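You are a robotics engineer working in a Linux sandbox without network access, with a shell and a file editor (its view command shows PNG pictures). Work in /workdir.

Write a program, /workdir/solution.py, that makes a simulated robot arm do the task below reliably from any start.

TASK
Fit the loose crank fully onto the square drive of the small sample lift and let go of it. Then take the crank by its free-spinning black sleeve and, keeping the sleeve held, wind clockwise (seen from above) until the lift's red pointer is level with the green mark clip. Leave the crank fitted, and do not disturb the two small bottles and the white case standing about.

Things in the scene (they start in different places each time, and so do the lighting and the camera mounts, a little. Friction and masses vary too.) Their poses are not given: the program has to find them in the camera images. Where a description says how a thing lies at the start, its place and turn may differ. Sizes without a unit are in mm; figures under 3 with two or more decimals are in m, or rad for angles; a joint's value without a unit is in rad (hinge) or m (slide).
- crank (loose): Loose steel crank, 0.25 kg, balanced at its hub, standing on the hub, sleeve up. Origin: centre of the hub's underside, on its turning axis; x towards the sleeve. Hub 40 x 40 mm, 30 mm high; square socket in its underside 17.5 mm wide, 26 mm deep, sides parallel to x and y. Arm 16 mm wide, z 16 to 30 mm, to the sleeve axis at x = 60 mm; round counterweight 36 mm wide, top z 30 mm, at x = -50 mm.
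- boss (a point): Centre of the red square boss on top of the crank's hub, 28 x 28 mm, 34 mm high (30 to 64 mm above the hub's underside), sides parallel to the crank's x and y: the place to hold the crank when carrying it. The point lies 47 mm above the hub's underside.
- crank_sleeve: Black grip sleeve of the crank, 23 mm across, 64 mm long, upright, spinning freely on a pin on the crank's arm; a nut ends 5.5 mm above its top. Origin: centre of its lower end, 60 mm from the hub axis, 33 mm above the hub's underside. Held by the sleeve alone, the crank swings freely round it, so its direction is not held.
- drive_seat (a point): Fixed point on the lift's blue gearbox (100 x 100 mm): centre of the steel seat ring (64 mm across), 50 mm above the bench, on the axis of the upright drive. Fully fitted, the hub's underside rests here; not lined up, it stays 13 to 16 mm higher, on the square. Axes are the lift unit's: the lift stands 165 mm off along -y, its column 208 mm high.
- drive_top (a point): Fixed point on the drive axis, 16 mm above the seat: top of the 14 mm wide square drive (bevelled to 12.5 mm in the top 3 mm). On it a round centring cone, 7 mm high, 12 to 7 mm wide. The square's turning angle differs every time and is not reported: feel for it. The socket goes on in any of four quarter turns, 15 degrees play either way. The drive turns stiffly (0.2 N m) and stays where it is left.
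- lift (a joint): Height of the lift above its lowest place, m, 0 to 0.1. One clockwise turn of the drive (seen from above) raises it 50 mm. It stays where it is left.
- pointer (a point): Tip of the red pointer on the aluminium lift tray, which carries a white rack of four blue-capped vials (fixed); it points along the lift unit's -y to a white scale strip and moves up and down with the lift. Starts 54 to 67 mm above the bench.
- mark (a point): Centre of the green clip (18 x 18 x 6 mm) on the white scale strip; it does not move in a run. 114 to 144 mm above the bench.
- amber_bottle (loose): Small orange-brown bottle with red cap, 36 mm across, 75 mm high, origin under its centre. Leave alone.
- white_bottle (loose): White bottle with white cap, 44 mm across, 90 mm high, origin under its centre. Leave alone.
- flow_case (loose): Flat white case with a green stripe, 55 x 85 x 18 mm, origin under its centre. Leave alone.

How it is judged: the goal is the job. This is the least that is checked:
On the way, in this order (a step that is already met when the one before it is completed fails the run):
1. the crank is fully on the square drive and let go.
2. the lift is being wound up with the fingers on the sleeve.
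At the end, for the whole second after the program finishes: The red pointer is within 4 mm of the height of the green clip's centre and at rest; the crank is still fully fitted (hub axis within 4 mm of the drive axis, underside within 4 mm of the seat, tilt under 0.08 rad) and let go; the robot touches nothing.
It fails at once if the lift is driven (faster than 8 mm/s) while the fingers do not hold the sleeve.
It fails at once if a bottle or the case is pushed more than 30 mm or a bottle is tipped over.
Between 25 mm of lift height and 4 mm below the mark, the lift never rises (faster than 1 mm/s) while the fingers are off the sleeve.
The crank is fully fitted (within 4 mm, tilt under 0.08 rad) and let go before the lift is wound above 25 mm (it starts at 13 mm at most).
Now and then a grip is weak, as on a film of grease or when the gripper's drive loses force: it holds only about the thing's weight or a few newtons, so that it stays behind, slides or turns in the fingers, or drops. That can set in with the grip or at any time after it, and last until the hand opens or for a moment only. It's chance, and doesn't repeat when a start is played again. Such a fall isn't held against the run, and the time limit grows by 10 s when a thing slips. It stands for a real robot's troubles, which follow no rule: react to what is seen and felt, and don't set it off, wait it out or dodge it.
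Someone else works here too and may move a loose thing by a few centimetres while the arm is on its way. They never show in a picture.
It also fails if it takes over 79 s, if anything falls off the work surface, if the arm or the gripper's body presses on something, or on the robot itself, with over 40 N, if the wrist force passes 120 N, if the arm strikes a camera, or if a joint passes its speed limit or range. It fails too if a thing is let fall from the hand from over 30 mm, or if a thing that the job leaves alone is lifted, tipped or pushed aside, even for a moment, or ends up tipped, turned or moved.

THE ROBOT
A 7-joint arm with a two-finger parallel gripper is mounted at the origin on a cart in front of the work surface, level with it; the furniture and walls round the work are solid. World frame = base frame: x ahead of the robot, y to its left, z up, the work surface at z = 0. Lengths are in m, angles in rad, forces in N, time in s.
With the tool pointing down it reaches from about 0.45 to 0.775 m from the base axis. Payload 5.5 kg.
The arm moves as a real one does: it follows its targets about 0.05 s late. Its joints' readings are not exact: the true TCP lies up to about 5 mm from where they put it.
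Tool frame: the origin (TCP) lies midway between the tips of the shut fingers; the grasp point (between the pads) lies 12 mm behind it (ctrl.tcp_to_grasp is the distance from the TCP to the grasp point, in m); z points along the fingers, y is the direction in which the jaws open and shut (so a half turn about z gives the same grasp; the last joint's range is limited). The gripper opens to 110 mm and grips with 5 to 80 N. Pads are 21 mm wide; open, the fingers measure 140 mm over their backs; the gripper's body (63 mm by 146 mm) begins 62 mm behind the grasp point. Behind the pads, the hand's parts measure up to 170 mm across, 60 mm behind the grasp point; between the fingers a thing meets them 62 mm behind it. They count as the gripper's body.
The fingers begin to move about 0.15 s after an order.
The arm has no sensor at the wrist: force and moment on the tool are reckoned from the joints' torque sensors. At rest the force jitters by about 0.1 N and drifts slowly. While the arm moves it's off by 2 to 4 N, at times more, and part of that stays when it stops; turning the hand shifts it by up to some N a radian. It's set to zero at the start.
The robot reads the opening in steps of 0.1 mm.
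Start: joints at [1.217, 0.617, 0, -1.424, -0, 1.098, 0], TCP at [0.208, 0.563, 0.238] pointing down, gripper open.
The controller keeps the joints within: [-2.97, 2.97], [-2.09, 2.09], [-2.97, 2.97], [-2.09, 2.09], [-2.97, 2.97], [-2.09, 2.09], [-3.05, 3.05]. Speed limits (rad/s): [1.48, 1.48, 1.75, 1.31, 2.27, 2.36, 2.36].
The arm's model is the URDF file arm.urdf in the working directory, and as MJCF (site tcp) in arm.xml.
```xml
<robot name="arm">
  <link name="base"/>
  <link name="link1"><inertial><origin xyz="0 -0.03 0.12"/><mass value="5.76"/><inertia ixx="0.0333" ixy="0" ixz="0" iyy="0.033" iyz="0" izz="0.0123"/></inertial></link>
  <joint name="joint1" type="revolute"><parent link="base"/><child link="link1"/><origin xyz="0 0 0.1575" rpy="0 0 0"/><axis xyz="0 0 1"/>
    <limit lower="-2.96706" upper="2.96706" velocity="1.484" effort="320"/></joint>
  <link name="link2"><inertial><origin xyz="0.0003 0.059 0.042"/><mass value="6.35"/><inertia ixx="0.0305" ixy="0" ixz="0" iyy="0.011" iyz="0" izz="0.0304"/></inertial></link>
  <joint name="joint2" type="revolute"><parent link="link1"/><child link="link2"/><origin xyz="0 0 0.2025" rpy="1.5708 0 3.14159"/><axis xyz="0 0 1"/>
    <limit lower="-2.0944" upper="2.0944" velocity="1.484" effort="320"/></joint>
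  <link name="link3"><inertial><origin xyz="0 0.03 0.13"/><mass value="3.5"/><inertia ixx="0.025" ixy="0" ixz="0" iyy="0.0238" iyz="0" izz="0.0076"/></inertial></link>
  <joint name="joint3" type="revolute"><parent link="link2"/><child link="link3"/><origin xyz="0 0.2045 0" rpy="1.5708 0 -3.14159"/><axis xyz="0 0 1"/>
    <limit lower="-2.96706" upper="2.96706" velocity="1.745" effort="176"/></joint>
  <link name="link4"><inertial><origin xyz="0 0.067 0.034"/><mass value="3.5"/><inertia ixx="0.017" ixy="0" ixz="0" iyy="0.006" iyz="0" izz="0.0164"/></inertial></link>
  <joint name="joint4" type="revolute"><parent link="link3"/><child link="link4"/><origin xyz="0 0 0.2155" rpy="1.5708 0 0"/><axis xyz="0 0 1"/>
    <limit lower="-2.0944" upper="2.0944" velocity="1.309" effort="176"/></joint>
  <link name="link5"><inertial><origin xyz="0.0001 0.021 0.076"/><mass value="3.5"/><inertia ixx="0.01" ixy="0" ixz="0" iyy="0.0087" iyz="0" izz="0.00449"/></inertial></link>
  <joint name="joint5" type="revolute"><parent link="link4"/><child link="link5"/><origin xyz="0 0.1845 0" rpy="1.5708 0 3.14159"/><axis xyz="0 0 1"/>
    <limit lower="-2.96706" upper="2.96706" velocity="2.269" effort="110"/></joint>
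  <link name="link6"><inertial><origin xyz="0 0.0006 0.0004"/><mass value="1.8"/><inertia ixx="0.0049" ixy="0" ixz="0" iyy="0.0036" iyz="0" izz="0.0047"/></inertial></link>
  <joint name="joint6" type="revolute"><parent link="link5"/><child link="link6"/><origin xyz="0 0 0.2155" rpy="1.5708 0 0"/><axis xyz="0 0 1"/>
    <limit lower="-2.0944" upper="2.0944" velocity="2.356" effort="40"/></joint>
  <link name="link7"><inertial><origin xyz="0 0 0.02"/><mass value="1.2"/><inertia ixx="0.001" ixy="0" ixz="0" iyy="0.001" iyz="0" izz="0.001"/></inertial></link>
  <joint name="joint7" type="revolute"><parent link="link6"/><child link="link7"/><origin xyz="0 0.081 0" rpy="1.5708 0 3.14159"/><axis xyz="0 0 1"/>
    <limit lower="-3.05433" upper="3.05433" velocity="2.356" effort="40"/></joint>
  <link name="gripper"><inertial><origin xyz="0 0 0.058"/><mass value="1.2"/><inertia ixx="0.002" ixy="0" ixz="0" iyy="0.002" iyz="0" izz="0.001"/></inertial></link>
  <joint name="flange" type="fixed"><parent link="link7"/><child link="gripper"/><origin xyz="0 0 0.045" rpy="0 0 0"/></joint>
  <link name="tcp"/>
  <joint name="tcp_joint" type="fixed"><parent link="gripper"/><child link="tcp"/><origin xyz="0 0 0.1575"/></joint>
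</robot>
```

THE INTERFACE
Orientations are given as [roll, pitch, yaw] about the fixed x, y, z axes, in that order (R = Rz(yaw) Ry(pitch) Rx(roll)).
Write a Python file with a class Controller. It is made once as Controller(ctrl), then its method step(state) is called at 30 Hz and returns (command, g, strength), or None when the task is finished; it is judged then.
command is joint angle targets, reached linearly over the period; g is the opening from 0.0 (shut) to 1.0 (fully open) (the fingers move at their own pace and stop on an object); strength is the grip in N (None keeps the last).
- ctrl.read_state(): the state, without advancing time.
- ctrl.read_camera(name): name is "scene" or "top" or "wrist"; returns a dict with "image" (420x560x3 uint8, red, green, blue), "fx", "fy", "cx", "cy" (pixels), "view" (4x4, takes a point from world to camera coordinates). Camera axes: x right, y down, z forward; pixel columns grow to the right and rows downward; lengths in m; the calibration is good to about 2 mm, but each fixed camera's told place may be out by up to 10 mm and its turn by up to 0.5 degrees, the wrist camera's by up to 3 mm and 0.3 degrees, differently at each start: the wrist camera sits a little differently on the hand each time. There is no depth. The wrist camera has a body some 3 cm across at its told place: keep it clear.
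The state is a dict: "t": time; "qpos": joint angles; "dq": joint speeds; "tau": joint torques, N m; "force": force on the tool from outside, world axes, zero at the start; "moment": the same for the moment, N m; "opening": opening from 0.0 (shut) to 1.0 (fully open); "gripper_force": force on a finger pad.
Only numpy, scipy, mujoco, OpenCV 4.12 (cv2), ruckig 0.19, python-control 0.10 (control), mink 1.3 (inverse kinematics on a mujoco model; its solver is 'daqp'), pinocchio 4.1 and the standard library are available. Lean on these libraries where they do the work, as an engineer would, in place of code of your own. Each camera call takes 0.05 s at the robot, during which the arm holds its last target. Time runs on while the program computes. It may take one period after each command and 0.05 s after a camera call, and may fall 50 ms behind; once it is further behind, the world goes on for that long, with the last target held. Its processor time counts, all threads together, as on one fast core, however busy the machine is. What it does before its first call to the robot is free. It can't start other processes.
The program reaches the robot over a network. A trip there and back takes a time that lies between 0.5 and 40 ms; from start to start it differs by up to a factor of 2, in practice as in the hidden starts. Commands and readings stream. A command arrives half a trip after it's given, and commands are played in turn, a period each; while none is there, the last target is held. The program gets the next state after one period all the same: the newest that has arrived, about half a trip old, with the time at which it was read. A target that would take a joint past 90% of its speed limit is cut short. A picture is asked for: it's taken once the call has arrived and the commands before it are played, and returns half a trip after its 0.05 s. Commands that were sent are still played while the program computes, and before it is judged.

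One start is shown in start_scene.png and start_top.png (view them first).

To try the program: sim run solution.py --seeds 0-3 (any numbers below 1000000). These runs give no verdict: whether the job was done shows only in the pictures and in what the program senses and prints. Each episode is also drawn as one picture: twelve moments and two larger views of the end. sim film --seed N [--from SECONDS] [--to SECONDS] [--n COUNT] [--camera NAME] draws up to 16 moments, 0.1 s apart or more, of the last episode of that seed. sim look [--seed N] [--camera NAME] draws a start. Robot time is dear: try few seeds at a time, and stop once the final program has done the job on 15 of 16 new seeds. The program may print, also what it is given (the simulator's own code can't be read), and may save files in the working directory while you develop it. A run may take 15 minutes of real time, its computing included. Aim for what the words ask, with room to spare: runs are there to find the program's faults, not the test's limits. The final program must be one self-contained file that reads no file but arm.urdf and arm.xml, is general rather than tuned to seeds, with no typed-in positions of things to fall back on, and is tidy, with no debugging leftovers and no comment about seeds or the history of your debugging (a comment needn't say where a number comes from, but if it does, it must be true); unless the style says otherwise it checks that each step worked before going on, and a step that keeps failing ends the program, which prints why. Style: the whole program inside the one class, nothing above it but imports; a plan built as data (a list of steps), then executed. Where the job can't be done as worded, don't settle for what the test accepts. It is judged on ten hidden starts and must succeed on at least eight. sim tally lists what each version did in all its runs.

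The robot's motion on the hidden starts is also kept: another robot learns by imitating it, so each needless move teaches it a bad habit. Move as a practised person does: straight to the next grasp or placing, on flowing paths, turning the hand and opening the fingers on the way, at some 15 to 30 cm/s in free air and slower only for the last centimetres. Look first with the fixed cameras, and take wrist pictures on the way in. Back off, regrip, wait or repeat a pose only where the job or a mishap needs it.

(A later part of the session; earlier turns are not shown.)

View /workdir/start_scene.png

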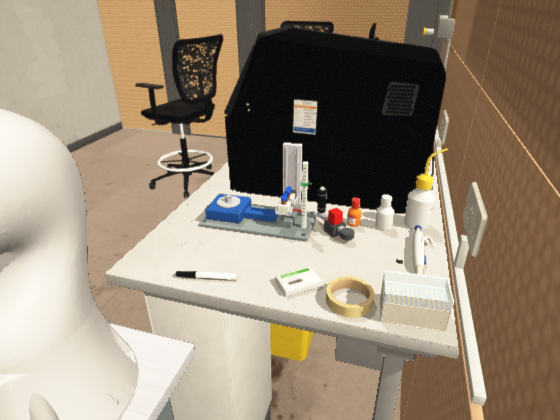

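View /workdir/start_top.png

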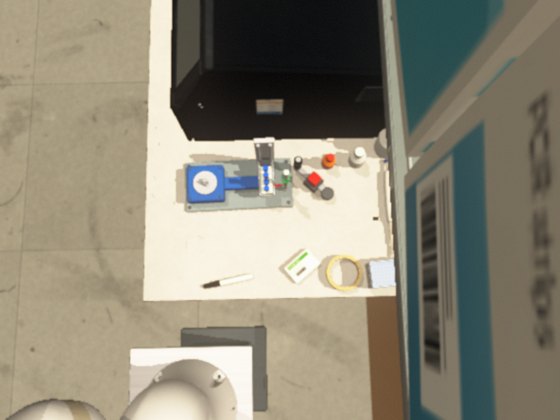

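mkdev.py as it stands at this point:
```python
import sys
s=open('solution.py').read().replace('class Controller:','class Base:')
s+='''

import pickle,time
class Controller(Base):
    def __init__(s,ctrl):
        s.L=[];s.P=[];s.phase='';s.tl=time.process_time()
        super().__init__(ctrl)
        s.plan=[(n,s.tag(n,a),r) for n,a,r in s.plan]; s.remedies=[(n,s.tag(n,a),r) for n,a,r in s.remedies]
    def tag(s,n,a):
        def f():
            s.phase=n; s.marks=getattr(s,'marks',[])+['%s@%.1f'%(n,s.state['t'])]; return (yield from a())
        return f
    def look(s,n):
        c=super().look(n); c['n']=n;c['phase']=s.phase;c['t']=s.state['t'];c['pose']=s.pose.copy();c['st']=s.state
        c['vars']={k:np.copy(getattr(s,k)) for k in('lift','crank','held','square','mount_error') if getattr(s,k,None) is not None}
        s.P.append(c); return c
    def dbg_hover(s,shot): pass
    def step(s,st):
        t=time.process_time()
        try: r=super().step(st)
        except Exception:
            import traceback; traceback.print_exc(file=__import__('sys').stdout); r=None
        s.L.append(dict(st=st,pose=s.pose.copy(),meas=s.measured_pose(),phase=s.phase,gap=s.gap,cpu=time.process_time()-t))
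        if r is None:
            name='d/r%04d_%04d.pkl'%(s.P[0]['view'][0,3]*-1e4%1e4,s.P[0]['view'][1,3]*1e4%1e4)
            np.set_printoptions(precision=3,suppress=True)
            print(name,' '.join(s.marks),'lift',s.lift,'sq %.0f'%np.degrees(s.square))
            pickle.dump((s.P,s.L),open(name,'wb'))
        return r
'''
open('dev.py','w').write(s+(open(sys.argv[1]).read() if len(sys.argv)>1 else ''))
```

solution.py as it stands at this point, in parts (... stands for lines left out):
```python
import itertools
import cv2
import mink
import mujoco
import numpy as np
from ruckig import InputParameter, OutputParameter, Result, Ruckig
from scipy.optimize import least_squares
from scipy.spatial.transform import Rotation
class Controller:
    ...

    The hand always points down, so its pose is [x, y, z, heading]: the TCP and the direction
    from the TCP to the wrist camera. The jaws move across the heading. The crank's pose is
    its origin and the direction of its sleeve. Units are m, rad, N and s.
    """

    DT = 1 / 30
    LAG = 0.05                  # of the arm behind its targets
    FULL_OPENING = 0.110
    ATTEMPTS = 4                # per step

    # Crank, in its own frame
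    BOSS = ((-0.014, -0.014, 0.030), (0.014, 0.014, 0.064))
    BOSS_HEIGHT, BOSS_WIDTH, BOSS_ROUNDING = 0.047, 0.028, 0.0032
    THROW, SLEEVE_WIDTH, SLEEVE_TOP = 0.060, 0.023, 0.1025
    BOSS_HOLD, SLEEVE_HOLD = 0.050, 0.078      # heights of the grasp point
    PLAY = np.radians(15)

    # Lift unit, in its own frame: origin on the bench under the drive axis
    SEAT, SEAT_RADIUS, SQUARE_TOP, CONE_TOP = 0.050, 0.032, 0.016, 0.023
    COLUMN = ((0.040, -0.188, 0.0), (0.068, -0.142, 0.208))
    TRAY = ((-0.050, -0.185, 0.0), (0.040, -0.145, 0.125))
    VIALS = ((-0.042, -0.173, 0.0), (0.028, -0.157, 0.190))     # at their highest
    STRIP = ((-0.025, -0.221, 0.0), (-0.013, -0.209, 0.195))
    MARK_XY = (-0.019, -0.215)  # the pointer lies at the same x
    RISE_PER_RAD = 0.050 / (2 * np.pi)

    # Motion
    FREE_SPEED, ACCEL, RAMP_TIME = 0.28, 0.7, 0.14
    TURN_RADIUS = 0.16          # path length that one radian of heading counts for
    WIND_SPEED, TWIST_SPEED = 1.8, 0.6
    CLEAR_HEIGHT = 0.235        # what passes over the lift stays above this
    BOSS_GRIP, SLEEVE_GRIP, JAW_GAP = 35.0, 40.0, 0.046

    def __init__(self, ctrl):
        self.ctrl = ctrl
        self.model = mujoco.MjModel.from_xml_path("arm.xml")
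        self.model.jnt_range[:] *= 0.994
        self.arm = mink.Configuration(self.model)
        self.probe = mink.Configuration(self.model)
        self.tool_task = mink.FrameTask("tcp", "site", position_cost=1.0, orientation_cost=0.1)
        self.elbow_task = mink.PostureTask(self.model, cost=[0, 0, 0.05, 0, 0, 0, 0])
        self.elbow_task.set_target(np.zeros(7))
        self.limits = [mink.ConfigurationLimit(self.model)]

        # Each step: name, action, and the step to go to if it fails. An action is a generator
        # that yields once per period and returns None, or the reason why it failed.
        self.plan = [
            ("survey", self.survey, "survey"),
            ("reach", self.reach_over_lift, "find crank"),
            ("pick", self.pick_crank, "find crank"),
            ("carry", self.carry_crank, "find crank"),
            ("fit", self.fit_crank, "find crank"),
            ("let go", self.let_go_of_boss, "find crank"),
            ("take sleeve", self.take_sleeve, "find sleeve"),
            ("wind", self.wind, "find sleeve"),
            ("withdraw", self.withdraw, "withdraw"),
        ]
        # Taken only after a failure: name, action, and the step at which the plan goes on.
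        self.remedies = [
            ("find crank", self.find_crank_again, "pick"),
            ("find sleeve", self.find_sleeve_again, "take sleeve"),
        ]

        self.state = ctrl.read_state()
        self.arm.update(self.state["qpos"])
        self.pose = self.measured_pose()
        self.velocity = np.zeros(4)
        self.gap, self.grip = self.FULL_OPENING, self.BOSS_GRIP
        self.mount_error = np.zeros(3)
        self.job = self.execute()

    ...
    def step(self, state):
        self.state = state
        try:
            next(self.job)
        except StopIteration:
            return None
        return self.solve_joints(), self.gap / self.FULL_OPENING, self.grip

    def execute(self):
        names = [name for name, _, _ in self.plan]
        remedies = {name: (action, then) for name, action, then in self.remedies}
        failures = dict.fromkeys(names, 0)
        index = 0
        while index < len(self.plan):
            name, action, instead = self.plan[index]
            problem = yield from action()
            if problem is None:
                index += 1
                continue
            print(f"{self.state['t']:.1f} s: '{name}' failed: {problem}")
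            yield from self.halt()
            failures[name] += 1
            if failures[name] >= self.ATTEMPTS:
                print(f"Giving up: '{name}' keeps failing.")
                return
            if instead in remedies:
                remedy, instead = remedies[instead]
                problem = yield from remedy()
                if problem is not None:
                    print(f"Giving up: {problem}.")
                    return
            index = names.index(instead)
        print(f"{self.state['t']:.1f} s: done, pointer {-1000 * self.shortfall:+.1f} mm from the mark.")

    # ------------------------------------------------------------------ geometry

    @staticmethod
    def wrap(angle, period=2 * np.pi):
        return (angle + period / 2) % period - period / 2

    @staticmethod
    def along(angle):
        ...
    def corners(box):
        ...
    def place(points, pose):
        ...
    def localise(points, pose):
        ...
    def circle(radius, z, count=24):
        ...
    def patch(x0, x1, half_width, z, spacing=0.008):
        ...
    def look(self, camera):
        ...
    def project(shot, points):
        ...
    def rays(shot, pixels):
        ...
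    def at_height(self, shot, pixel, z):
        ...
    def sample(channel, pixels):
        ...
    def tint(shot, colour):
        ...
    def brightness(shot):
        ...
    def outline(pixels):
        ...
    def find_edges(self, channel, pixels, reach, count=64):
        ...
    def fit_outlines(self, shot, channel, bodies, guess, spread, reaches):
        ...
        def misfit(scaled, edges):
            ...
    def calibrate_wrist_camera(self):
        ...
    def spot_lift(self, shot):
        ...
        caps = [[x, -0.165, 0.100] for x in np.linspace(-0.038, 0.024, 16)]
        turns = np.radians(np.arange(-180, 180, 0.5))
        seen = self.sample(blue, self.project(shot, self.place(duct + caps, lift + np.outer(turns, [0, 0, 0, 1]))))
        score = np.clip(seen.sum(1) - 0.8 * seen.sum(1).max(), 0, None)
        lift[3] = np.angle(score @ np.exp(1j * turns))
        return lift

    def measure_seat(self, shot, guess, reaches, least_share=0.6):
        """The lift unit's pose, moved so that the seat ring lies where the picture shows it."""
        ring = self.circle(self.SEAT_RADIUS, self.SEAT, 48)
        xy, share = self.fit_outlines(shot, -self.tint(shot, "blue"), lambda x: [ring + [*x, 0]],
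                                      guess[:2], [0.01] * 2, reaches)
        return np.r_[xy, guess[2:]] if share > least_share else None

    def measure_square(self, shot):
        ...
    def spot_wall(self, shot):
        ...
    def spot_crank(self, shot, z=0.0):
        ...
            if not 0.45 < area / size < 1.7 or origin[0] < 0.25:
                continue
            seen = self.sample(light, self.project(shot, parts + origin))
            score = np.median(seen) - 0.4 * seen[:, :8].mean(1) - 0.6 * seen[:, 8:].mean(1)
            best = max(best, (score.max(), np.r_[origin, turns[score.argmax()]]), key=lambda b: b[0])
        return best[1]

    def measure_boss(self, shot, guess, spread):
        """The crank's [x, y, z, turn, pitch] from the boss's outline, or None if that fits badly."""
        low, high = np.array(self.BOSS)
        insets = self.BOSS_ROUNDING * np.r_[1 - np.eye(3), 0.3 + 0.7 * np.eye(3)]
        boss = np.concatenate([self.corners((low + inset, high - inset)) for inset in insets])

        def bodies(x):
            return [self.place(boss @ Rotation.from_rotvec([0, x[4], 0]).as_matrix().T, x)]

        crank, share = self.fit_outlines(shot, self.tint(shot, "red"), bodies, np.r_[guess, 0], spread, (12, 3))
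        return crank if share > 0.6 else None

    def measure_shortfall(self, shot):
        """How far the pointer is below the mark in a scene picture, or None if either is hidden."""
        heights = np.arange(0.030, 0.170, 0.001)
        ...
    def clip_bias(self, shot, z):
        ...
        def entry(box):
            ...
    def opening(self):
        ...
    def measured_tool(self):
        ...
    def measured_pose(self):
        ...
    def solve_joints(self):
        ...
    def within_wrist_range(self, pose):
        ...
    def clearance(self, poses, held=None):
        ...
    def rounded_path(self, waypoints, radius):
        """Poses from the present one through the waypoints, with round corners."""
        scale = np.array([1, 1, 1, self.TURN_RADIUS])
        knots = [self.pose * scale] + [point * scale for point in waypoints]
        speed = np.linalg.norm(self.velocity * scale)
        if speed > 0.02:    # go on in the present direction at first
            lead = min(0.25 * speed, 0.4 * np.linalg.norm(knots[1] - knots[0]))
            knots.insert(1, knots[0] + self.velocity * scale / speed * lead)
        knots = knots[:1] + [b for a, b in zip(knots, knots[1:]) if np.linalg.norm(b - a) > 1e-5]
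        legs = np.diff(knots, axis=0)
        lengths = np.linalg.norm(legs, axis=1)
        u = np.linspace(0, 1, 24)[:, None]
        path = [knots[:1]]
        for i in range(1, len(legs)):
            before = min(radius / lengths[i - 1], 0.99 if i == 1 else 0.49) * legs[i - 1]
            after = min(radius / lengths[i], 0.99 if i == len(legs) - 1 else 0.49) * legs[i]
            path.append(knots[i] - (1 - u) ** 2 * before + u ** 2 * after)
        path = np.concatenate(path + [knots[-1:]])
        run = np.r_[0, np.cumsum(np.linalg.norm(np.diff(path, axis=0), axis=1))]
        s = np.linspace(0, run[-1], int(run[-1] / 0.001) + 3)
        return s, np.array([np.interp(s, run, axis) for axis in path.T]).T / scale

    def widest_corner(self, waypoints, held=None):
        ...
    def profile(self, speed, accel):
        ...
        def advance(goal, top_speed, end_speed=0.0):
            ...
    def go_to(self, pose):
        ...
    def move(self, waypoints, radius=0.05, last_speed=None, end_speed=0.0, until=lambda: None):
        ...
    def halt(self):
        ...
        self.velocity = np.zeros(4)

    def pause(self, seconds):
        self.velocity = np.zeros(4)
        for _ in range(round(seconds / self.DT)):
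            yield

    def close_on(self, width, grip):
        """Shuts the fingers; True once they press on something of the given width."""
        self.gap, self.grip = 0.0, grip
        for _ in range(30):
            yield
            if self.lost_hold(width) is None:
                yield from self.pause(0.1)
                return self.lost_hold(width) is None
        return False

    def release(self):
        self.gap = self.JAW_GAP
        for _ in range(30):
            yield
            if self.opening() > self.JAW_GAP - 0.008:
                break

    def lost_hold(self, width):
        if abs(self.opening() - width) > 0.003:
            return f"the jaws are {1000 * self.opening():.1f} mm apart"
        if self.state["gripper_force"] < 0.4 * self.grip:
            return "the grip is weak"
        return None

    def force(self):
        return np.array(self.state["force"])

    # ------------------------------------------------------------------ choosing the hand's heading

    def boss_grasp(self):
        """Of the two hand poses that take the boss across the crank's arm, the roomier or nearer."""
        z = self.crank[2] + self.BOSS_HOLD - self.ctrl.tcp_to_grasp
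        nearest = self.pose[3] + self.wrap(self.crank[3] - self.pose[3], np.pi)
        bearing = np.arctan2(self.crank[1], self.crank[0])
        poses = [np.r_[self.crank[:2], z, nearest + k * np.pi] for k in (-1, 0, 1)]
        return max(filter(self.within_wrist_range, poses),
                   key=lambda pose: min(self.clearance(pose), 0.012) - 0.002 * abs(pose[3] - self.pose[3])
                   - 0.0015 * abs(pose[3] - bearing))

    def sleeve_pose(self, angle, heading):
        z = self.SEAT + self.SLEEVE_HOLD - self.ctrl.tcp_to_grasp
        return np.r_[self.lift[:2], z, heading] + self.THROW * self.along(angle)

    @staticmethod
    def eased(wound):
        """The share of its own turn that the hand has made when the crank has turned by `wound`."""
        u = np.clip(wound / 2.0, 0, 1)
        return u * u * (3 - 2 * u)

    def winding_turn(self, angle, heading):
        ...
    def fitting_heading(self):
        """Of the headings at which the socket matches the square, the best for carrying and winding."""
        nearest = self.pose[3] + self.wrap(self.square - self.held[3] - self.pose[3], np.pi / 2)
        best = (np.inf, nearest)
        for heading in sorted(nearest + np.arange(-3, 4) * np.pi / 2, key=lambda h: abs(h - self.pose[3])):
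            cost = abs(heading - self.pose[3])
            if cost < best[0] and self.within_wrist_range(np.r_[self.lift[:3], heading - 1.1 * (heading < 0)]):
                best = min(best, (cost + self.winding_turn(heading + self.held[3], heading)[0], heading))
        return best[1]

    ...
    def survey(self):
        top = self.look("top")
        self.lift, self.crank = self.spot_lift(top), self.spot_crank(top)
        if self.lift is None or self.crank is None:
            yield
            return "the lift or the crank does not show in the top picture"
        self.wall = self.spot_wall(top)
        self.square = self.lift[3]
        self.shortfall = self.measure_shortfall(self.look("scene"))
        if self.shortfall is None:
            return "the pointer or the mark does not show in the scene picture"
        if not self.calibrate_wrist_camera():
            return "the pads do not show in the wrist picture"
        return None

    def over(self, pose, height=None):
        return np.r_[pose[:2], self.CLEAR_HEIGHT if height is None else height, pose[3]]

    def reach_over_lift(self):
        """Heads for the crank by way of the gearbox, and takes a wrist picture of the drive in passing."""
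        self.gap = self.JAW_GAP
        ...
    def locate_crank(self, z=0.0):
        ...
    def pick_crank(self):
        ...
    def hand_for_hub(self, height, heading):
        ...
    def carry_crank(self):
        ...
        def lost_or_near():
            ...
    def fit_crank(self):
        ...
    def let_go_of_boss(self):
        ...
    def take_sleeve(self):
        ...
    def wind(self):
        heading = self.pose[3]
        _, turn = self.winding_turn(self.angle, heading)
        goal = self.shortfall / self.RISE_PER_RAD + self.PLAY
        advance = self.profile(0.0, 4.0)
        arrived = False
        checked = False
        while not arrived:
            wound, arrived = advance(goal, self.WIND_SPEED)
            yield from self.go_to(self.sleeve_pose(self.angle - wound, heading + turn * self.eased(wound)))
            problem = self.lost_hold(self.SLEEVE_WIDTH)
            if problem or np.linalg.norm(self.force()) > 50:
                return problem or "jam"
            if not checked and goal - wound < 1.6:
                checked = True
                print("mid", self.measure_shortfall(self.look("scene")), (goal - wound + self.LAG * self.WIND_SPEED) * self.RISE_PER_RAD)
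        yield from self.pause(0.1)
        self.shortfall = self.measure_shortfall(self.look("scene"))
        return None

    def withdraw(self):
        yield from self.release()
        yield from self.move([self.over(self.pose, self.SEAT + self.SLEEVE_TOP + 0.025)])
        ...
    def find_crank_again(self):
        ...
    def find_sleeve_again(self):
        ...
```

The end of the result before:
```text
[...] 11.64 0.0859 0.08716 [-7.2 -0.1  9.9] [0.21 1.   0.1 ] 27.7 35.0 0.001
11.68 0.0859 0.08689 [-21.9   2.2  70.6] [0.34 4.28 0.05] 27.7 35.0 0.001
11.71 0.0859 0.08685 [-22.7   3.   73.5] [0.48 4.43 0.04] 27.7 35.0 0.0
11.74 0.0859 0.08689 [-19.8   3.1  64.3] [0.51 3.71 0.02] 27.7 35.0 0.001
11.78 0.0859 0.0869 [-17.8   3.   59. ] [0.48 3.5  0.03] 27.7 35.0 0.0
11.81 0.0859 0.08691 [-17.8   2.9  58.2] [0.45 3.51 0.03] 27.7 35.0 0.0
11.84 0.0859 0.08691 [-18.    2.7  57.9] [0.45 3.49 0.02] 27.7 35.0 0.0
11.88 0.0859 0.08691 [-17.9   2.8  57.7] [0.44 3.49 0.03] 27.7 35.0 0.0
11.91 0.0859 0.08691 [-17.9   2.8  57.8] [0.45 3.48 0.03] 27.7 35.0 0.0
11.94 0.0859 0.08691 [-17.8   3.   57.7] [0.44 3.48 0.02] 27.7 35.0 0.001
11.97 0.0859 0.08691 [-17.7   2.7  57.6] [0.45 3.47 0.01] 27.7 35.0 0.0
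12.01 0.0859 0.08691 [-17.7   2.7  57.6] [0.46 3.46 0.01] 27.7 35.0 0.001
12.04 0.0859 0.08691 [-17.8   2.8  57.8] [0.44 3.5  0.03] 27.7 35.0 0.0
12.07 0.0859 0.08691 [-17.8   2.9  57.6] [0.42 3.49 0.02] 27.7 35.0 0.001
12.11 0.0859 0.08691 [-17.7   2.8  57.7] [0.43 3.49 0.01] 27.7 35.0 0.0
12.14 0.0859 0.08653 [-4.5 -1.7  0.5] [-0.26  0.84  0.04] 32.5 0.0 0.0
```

```bash
cd /workdir; python - <<'E'
s=open('solution.py').read()
def rep(a,b):
    global s
    assert s.count(a)==1,(a,s.count(a)); s=s.replace(a,b)
def cut(a,b,new):
    global s
    i=s.index(a); j=s.index(b) if b else len(s); s=s[:i]+new+s[j:]
cut("        # Each step: name","        self.state = ctrl.read_state()",'''        # An action is a generator: it yields once per period and returns None, or why it failed.
        self.plan = [
            # step           action                 next           if it fails
            ("survey",      self.survey,           "reach",       "survey"),
            ("reach",       self.reach_over_lift,  "pick",        "find drive"),
            ("pick",        self.pick_crank,       "carry",       "find crank"),
            ("carry",       self.carry_crank,      "fit",         "put back"),
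            ("fit",         self.fit_crank,        "let go",      "put back"),
            ("let go",      self.let_go_of_boss,   "take sleeve", "find crank"),
            ("take sleeve", self.take_sleeve,      "wind",        "find sleeve"),
            ("wind",        self.wind,             "withdraw",    "find sleeve"),
            ("withdraw",    self.withdraw,         None,          "withdraw"),
            # reached only after a mishap
            ("find drive",  self.find_drive_again,  "pick",        "find drive"),
            ("put back",    self.put_crank_back,    "find crank",  "put back"),
            ("find crank",  self.find_crank_again,  "pick",        "find crank"),
            ("find sleeve", self.find_sleeve_again, "take sleeve", "find crank"),
        ]

''')
rep("        self.job = self.execute()","        self.slack = self.PLAY      # how far the crank can turn clockwise before it drives\n        self.job = self.execute()")
cut("    def execute(self):","    # ------------------------------------------------------------------ geometry",'''    def execute(self):
        steps = {name: rest for name, *rest in self.plan}
        failures = dict.fromkeys(steps, 0)
        name = self.plan[0][0]
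        while name is not None:
            action, then, otherwise = steps[name]
            problem = yield from action()
            if problem is None:
                name = then
                continue
            print(f"{self.state['t']:.1f} s: '{name}' failed: {problem}")
            yield from self.halt()
            failures[name] += 1
            if failures[name] >= self.ATTEMPTS:
                print(f"Giving up: '{name}' keeps failing: {problem}.")
                return
            name = otherwise
        print(f"{self.state['t']:.1f} s: done, pointer {-1000 * self.shortfall:+.1f} mm from the mark.")

''')
rep("    LAG = 0.05                  # of the arm behind its targets\n","")
rep("    WIND_SPEED, TWIST_SPEED = 1.8, 0.6\n","    WIND_SPEED, WIND_ACCEL = 2.0, 4.0\n")
rep("BOSS_GRIP, SLEEVE_GRIP, JAW_GAP = 35.0, 40.0, 0.046","JAW_GAP = 0.046\n    BOSS_GRIP, SLEEVE_GRIP = 35.0, 40.0\n    FITTING_GRIP = 12.0         # light, so that the boss gives in the pads if the hub meets something")
rep("0.28, 0.7, 0.14","0.28, 0.8, 0.16")
rep("np.linspace(0, 1, 24)[:, None]","np.linspace(0, 1, 400)[:, None]")
rep("guess, reaches, least_share=0.6)","guess, reaches)"); rep("share > least_share","share > 0.6")
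rep("SEAT, SEAT_RADIUS, SQUARE_TOP, CONE_TOP = 0.050, 0.032, 0.016, 0.023","SEAT, SEAT_RADIUS = 0.050, 0.032\n    SQUARE_TOP, CONE_TOP = 0.016, 0.023        # above the seat")
cut("    def close_on(self","    def force(self)",'''    def close_on(self, width, grip):
        """Shuts the fingers on something of the given width; returns what is wrong, if anything."""
        self.gap, self.grip = 0.0, grip
        for _ in range(20):
            yield
            if self.holds(width) and not self.grip_is_weak():
                break
        yield from self.pause(0.07)
        return self.grip_fault(width)

    def release(self):
        self.gap = self.JAW_GAP
        for _ in range(30):
            if self.opening() > self.JAW_GAP - 0.008:
                break
            yield

    def holds(self, width):
        return abs(self.opening() - width) < 0.003

    def grip_is_weak(self):
        return self.state["gripper_force"] < 0.4 * self.grip

    def grip_fault(self, width):
        if not self.holds(width):
            return f"the jaws are {1000 * self.opening():.1f} mm apart, not {1000 * width:.0f}"
        return "the grip is weak" if self.grip_is_weak() else None

''')
cut("    def boss_grasp(self)","    def sleeve_pose",'''    def boss_grasp(self):
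        """The hand's pose on the boss: with room round it, jaws across the crank's arm, and little turning."""
        z = self.crank[2] + self.BOSS_HOLD - self.ctrl.tcp_to_grasp
        nearest = self.pose[3] + self.wrap(self.crank[3] - self.pose[3], np.pi)
        bearing = np.arctan2(self.crank[1], self.crank[0])

        def cost(pose):
            lack = max(0.0, 0.008 - self.clearance(pose))
            jaws_along_arm = abs(np.sin(pose[3] - self.crank[3]))
            return 2000 * lack + 10 * jaws_along_arm + abs(pose[3] - self.pose[3]) + 0.5 * abs(pose[3] - bearing)

        poses = [np.r_[self.crank[:2], z, nearest + k * np.pi / 2] for k in range(-2, 3)]
        return min(filter(self.within_wrist_range, poses), key=cost)

''')
rep("        z = self.SEAT + self.SLEEVE_HOLD - self.ctrl.tcp_to_grasp\n        return np.r_[self.lift[:2], z, heading]","        z = self.lift[2] + self.SEAT + self.SLEEVE_HOLD - self.ctrl.tcp_to_grasp\n        return np.r_[self.lift[:2], z, heading]")
rep("self.within_wrist_range(np.r_[self.lift[:3], heading - 1.1 * (heading < 0)])","self.within_wrist_range(np.r_[self.lift[:3], heading])")
rep("< 2.85","< 2.5")
cut("    def over(self, pose","",'''    def over(self, pose, height=CLEAR_HEIGHT):
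        return np.r_[pose[:2], height, pose[3]]

    def drive_view(self, heading, height=CLEAR_HEIGHT):
        """A pose from which the wrist camera has the drive in full view."""
        return np.r_[self.lift[:2], height, heading] - 0.03 * self.along(heading)

    def reach_over_lift(self):
        """Heads for the crank by way of the gearbox, and takes a wrist picture of the drive in passing."""
        self.gap = self.JAW_GAP
        self.grasp = self.boss_grasp()
        legs = [np.linalg.norm(point[:2] - self.lift[:2]) for point in (self.pose, self.grasp)]
        view = self.drive_view(self.pose[3] + (self.grasp[3] - self.pose[3]) * legs[0] / sum(legs))
        onward = (self.grasp - self.pose)[:2]
        yield from self.move([view, self.over(self.grasp)], radius=0.2,
                             until=lambda: (self.pose - view)[:2] @ onward > -0.01)
        return self.locate_drive()

    def locate_drive(self):
        shot = self.look("wrist")
        lift = self.measure_seat(shot, self.lift, (25, 5, 2))
        if lift is None:
            return "the seat ring does not show in the wrist picture"
        shift = lift - self.lift        # the top camera's error, much the same for all that it saw
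        self.crank, self.grasp, self.wall = self.crank + shift, self.grasp + shift, self.wall + shift[0]
        self.lift = lift
        self.square = self.measure_square(shot)
        return None

    def locate_crank(self, z, z_spread):
        """Looks for the upright crank at about height z with the wrist camera; True if it is found."""
        shot = self.look("wrist")
        crank = self.spot_crank(shot, z)
        if crank is not None:
            crank = self.measure_boss(shot, crank, [0.01, 0.01, z_spread, 0.1, 0.001])
        if crank is not None:
            self.crank = crank[:4]
        return crank is not None

    def pick_crank(self):
        look_height = self.grasp[2] + 0.135
        if self.pose[2] > look_height + 0.01:
            route = [self.over(self.grasp, self.pose[2]), self.grasp]
            yield from self.move(route, self.widest_corner(route), until=lambda: self.pose[2] < look_height)
            if not self.locate_crank(self.crank[2], 0.001):
                return "the crank does not show in the wrist picture"
            self.grasp = self.boss_grasp()
        route = [self.over(self.grasp, min(self.pose[2], self.grasp[2] + 0.085)), self.grasp]
        if self.clearance(self.rounded_path(route, 0.03)[1][::15]) < 0.002:
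            return "the crank has been moved and the hand has no room on the way to it"
        rest = self.force()
        if (yield from self.move(route, 0.03, last_speed=0.08, until=lambda: self.force()[2] - rest[2] > 15)):
            return "the hand met something on the way down"

        crank = self.measure_boss(self.look("wrist"), self.crank, [0.005, 0.005, 0.005, 0.1, 0.001])
        if crank is None or np.linalg.norm(crank[:2] - self.grasp[:2]) > 0.006:
            return "the crank has been moved"
        if abs(crank[2]) < 0.006:       # standing on the bench, it shows the bench's height as the arm reckons it
            self.lift[2] = crank[2]
        quarter_turns = round(self.wrap(crank[3] - self.grasp[3]) / (np.pi / 2))
        self.held = np.r_[self.localise(crank[:3], self.grasp) * [1, 0, 1], quarter_turns * np.pi / 2]
        self.gap, self.grip = 0.0, self.BOSS_GRIP
        yield
        self.fit_heading = self.fitting_heading()
        return (yield from self.close_on(self.BOSS_WIDTH, self.BOSS_GRIP))

    def hand_for_hub(self, height, heading):
        """The hand's pose that puts the held crank's hub on the drive axis, `height` above the seat."""
        offset = self.place(self.held[:3], [0, 0, 0, heading])[0]
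        return np.r_[self.lift[:3] + [0, 0, self.SEAT + height] - offset, heading]

    def carry_route(self, end):
        """Up, over the lift and down; or only a small hop if the crank is at the drive already."""
        near = np.linalg.norm((end - self.pose)[:2]) < 0.04
        height = (self.SEAT + self.CONE_TOP + 0.035 if near else self.CLEAR_HEIGHT) - self.held[2]
        return [self.over(self.pose, height), self.over(end, height), end]

    def carry_crank(self):
        end = self.hand_for_hub(self.CONE_TOP, self.fit_heading)

        def trouble():
            # A weak grip is put right on the spot; later on, the drive is the nearest place to set down.
            if np.linalg.norm((self.pose - self.grasp)[:2]) < 0.02 or not self.holds(self.BOSS_WIDTH):
                return self.grip_fault(self.BOSS_WIDTH)
            return None

        def above_cone():
            return self.velocity[2] < 0 and np.linalg.norm((self.pose - end)[:3]) < 0.028

        route = self.carry_route(end)
        yield from self.move(route, self.widest_corner(route, self.held), last_speed=0.06,
                             until=lambda: trouble() or above_cone())
        return trouble() or self.check_held_crank()

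    def check_held_crank(self):
        """Takes up any sliding of the crank in the fingers; returns what is wrong, if anything."""
        shot = dict(self.look("wrist"), view=self.hand_view)
        seen = self.measure_boss(shot, self.held, [0.005, 0.001, 0.005, 0.01, 0.1], (30, 8, 3))
        if seen is None or abs(seen[4]) > 0.2:
            return "the crank has turned in the fingers"
        if np.linalg.norm(seen[:3] - self.held[:3]) > 0.0025:
            self.held[:3] = seen[:3] * [1, 0, 1]
        return None

    def lower_until_felt(self, goal, speed):
        """Lowers the hand to `goal`; True if the crank met something first."""
        rest = self.force()[2]
        while self.pose[2] > goal + 1e-6:
            if self.force()[2] - rest > 5:
                self.velocity = np.zeros(4)
                return True
            yield from self.go_to(self.over(self.pose, max(goal, self.pose[2] - speed * self.DT)))
        return False

    def fit_crank(self):
        """Lowers the socket onto the square. If it rests on top, lifts it a little and tries another turn."""
        self.grip = self.FITTING_GRIP
        for twist in np.radians([0, -28, 28, -45, -14, 14]):
            above = self.hand_for_hub(self.CONE_TOP + 0.002, self.fit_heading + twist)
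            seat = above[2] - self.CONE_TOP - 0.002
            if twist == 0:
                yield from self.move([above], end_speed=0.03)
            else:
                yield from self.move([self.over(self.pose, self.pose[2] + 0.006), self.over(above, self.pose[2] + 0.006)])
                yield from self.pause(0.1)
            blocked = yield from self.lower_until_felt(seat + 0.0015, 0.03)
            if not blocked:
                yield from self.lower_until_felt(seat - 0.002, 0.008)
            self.velocity = np.zeros(4)
            if self.pose[2] < seat + 0.006 or not self.holds(self.BOSS_WIDTH):
                return None
        return "the socket does not go onto the square"

    def crank_is_fitted(self):
        off_axis, height = np.linalg.norm((self.crank - self.lift)[:2]), self.crank[2] - self.lift[2] - self.SEAT
        return off_axis < 0.0045 and height < 0.006

    def let_go_of_boss(self):
        yield from self.release()
        self.crank = np.r_[self.lift[:3] + [0, 0, self.SEAT], self.pose[3] + self.held[3]]
        seen = self.measure_boss(self.look("wrist"), self.crank, [0.005, 0.005, 0.01, 0.1, 0.02], (20, 6, 3))
        if seen is not None:
            self.crank = seen[:4]
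        if seen is None or not self.crank_is_fitted():
            return "the crank is not down on the seat"
        self.slack = self.PLAY
        return None

    def take_sleeve(self):
        self.angle = self.crank[3]
        goal = self.sleeve_pose(self.angle, self.pose[3])
        route = [goal]
        top = self.lift[2] + self.SEAT + self.SLEEVE_TOP
        if self.pose[2] > top or abs(self.localise(goal[:3], self.pose)[1]) > 0.008:     # not in line with the jaws' gap
            height = max(self.pose[2], top + 0.02)
            route = [self.over(self.pose, height), self.over(goal, height), goal]
        rest = self.force()
        if (yield from self.move(route, 0.02, until=lambda: np.linalg.norm(self.force() - rest) > 15)):
            return "the hand met something on the way to the sleeve"
        return (yield from self.close_on(self.SLEEVE_WIDTH, self.SLEEVE_GRIP))

    def turn_crank(self, amount):
        """Takes the held sleeve round the drive, clockwise if `amount` is positive."""
        start, heading, slack, rest = self.angle, self.pose[3], self.slack, self.force()
        turn = self.winding_turn(start, heading)[1] if amount > 1 else 0.0
        advance = self.profile(0.0, self.WIND_ACCEL)
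        arrived = False
        while not arrived:
            wound, arrived = advance(amount, self.WIND_SPEED)
            self.angle, self.slack = start - wound, np.clip(slack - wound, 0, 2 * self.PLAY)
            yield from self.go_to(self.sleeve_pose(self.angle, heading + turn * self.eased(wound)))
            problem = self.grip_fault(self.SLEEVE_WIDTH)
            if np.linalg.norm(self.force() - rest) > 35:
                problem = "the crank binds"
            if problem:
                self.velocity *= 0.5
                return problem
        return None

    def wind(self):
        for _ in range(self.ATTEMPTS):
            if abs(self.shortfall) > self.LEVEL:
                free = self.slack if self.shortfall > 0 else self.slack - 2 * self.PLAY
                problem = yield from self.turn_crank(self.shortfall / self.RISE_PER_RAD + free)
                if problem:
                    return problem
            yield from self.pause(0.07)
            problem = self.read_pointer()
            if problem or abs(self.shortfall) <= self.LEVEL:
                return problem
        return "the pointer does not come level with the mark"

    def read_pointer(self):
        shortfall = self.measure_shortfall(self.look("scene"))
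        if shortfall is None:
            return "the pointer or the mark does not show in the scene picture"
        self.shortfall = shortfall
        return None

    def withdraw(self):
        yield from self.release()
        if self.opening() < self.SLEEVE_WIDTH + 0.005:
            return "the jaws do not open"
        yield from self.move([self.over(self.pose, self.SEAT + self.SLEEVE_TOP + 0.025)])
        return None

    # ------------------------------------------------------------------ after a mishap

    def find_drive_again(self):
        yield from self.move([self.drive_view(self.pose[3] + 0.3)])
        return self.locate_drive()

    def put_crank_back(self):
        """Sets the crank down where it was taken from, if it is still in the fingers."""
        if not self.holds(self.BOSS_WIDTH):
            return None
        self.grip = self.BOSS_GRIP
        end = self.over(self.grasp, min(self.pose[2], self.grasp[2] + 0.025))
        route = [end] if np.linalg.norm((self.pose - end)[:2]) < 0.005 else self.carry_route(end)
        if np.linalg.norm((self.pose - end)[:2]) < 0.04:
            route = [self.over(end, max(end[2], self.pose[2] - 0.04)), end]
        dropped = yield from self.move(route, self.widest_corner(route, self.held), end_speed=0.04,
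                                       until=lambda: not self.holds(self.BOSS_WIDTH))
        if not dropped:
            self.grip = self.FITTING_GRIP
            yield from self.lower_until_felt(self.grasp[2], 0.04)
        yield from self.halt()
        return None

    def find_crank_again(self):
        """Looks from where the hand is, and then from above the places where the crank may be."""
        yield from self.release()
        spots = [self.pose, self.grasp, (self.grasp + self.lift) / 2, self.lift]
        heights = [max(self.pose[2], self.crank[2] + 0.13)] + [0.3] * 3
        for spot, height in zip(spots, heights):
            yield from self.move([self.over(self.pose, max(height, self.pose[2])), np.r_[spot[:2], height, self.pose[3]]])
            yield from self.pause(0.1)
            if any(self.locate_crank(z, 0.01) for z in (0.0, self.SEAT + 0.008)):
                break
        else:
            return "the crank is nowhere to be seen standing upright"
        self.grasp = self.boss_grasp()
        route = [self.over(self.grasp, min(self.pose[2], self.grasp[2] + 0.085)), self.grasp]
        if self.clearance(self.rounded_path(route, 0.03)[1][::15]) < 0.004:
            if self.clearance(self.grasp) < 0.002:
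                return "the crank stands where the hand has no room"
            yield from self.move([self.over(self.pose, max(self.pose[2], self.CLEAR_HEIGHT))])
        return None

    def find_sleeve_again(self):
        """Lifts the hand off the sleeve and looks at the crank and the pointer."""
        if self.opening() > self.SLEEVE_WIDTH - 0.003:     # else shut beside the sleeve, which opening might push
            yield from self.release()
        height = self.SEAT + self.SLEEVE_TOP + 0.035
        yield from self.move([self.over(self.pose, height), self.drive_view(self.pose[3], height)], 0.03,
                             until=lambda: self.pose[2] > height - 0.03)
        self.gap = self.JAW_GAP
        yield from self.move([self.drive_view(self.pose[3], height)])
        if not self.locate_crank(self.lift[2] + self.SEAT, 0.005) or not self.crank_is_fitted():
            return "the crank is no longer on the seat"
        return self.read_pointer()
''')
rep('''        self.shortfall = self.measure_shortfall(self.look("scene"))
        if self.shortfall is None:
            return "the pointer or the mark does not show in the scene picture"
        if not self.calibrate_wrist_camera():
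            return "the pads do not show in the wrist picture"
        return None
''','''        if not self.calibrate_wrist_camera():
            return "the pads do not show in the wrist picture"
        return self.read_pointer()
''')
rep("def measure_boss(self, shot, guess, spread):","def measure_boss(self, shot, guess, spread, reaches=(12, 3)):")
rep("np.r_[guess, 0], spread, (12, 3))","np.r_[guess, 0], spread, reaches)")
rep("    RISE_PER_RAD = 0.050 / (2 * np.pi)\n","    RISE_PER_RAD = 0.050 / (2 * np.pi)\n    LEVEL = 0.0016              # pointer and mark count as level within this\n")
rep("self.place(self.held[:3], [0, 0, 0, heading])[0]","self.place([self.held[:3]], [0, 0, 0, heading])[0]")
open('solution.py','w').write(s)
s=open('mkdev.py').read()
rep("        s.plan=[(n,s.tag(n,a),r) for n,a,r in s.plan]; s.remedies=[(n,s.tag(n,a),r) for n,a,r in s.remedies]","        s.plan=[(n,s.tag(n,a),*r) for n,a,*r in s.plan]")
rep("    def dbg_hover(s,shot): pass\n","""    def read_pointer(s):
        r=super().read_pointer(); s.marks.append('[%.1f]'%(s.shortfall*1e3)); return r
    def let_go_of_boss(s):
        tw=np.degrees(s.pose[3]-s.fit_heading)
        r=yield from super().let_go_of_boss(); s.marks.append('{tw %.0f %s}'%(tw,((s.crank-s.lift)[:3]*1e3).round(1))); return r
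""")
rep("            pickle.dump((s.P,s.L)","""            F={}
            for l in s.L: F[l['phase']]=max(F.get(l['phase'],0),int(np.linalg.norm(l['st']['force'])))
            print(F,'maxcpu %.3f'%max(l['cpu'] for l in s.L[1:]),'minroom %.3f'%min(s.clearance(l['meas']) for l in s.L[::2]),'weak',[round(l['st']['t'],1) for l in s.L if l['phase'] in('carry','wind') and l['st']['gripper_force']<25][:5])
            pickle.dump((s.P,s.L)""")
open('mkdev.py','w').write(s)
E
python mkdev.py && sim run dev.py --seeds 8-13 | grep -v drawn
```

```text
seed 8: ran (19.47 s)
  peaks (forces smoothed over 0.04 s; joint_speed as a share of its limit): {'wrist_N': 23.14, 'joint_speed': 0.54}; upsets: ['crank was moved 16 mm at 4.2 s']
  printed:
    18.2 s: done, pointer +0.0 mm from the mark.
    d/r1734_5306.pkl survey@0.0 [59.5] reach@0.0 pick@2.9 carry@5.8 fit@8.5 let go@10.1 {tw 0 [ 0.2 -0.2 49.5]} take sleeve@10.4 wind@11.6 [2.8] [-0.0] withdraw@17.1 lift [ 0.544 -0.027  0.002  0.143] sq 21
    {'reach': 6, 'pick': 14, 'carry': 11, 'fit': 26, 'let go': 25, 'take sleeve': 11, 'wind': 25, 'withdraw': 10} maxcpu 0.034 minroom 0.016 weak []
seed 9: stopped at 15.37 s: the arm or the gripper's body pressed on something with over 40 N (gripper body/arm wrist3 on sequencer_main_c12) (15.37 s)
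  peaks (forces smoothed over 0.04 s; joint_speed as a share of its limit): {'wrist_N': 45.48, 'joint_speed': 0.38}; upsets: ['crank was moved 22 mm at 4.0 s']
  printed:
    11.5 s: 'take sleeve' failed: the jaws are 0.4 mm apart, not 23
    15.4 s: 'wind' failed: the crank binds
seed 10: ran (18.15 s)
  peaks (forces smoothed over 0.04 s; joint_speed as a share of its limit): {'wrist_N': 18.35, 'joint_speed': 0.41}
  printed:
    16.8 s: done, pointer -1.3 mm from the mark.
    d/r2180_5068.pkl survey@0.0 [57.0] reach@0.0 pick@2.6 carry@5.6 fit@8.4 let go@9.9 {tw 0 [ 0.  -0.2 49.8]} take sleeve@10.1 wind@11.3 [1.3] withdraw@15.7 lift [ 0.528  0.042  0.001 -0.182] sq 30
    {'reach': 4, 'pick': 11, 'carry': 8, 'fit': 4, 'let go': 23, 'take sleeve': 4, 'wind': 12, 'withdraw': 8} maxcpu 0.040 minroom 0.024 weak []
seed 11: ran (20.46 s)
  peaks (forces smoothed over 0.04 s; joint_speed as a share of its limit): {'wrist_N': 22.98, 'joint_speed': 0.57}
  printed:
    19.1 s: done, pointer +0.2 mm from the mark.
    d/r2194_5075.pkl survey@0.0 [84.7] reach@0.0 pick@2.9 carry@5.6 fit@8.0 let go@9.5 {tw 0 [ 0.3  1.  49.9]} take sleeve@9.8 wind@10.9 [3.1] [-0.2] withdraw@18.1 lift [ 0.498 -0.071  0.001 -0.236] sq 69
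    {'reach': 3, 'pick': 10, 'carry': 5, 'fit': 3, 'let go': 27, 'take sleeve': 4, 'wind': 15, 'withdraw': 11} maxcpu 0.041 minroom 0.012 weak []
seed 12: ran (18.56 s)
  peaks (forces smoothed over 0.04 s; joint_speed as a share of its limit): {'wrist_N': 26.03, 'joint_speed': 0.43}
  printed:
    17.2 s: done, pointer -1.3 mm from the mark.
    d/r2275_5010.pkl survey@0.0 [61.9] reach@0.0 pick@2.8 carry@5.7 fit@8.6 let go@10.0 {tw 0 [-0.  -0.1 49.7]} take sleeve@10.2 wind@11.4 [1.3] withdraw@16.1 lift [ 0.498 -0.01   0.001 -0.172] sq 45
    {'reach': 5, 'pick': 13, 'carry': 7, 'fit': 5, 'let go': 29, 'take sleeve': 2, 'wind': 13, 'withdraw': 11} maxcpu 0.029 minroom 0.018 weak []
seed 13: ran (18.97 s)
  peaks (forces smoothed over 0.04 s; joint_speed as a share of its limit): {'wrist_N': 22.23, 'joint_speed': 0.42}; upsets: ['crank was moved 32 mm at 3.7 s']
  printed:
    17.7 s: done, pointer +0.2 mm from the mark.
    d/r1910_5003.pkl survey@0.0 [64.0] reach@0.0 pick@2.7 carry@5.8 fit@8.8 let go@10.3 {tw 0 [ 0.1  0.1 49.7]} take sleeve@10.5 wind@11.7 [-0.2] withdraw@16.6 lift [0.524 0.009 0.002 0.18 ] sq 63
    {'reach': 5, 'pick': 13, 'carry': 6, 'fit': 3, 'let go': 27, 'take sleeve': 2, 'wind': 13, 'withdraw': 8} maxcpu 0.039 minroom 0.030 weak []
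6 run
```

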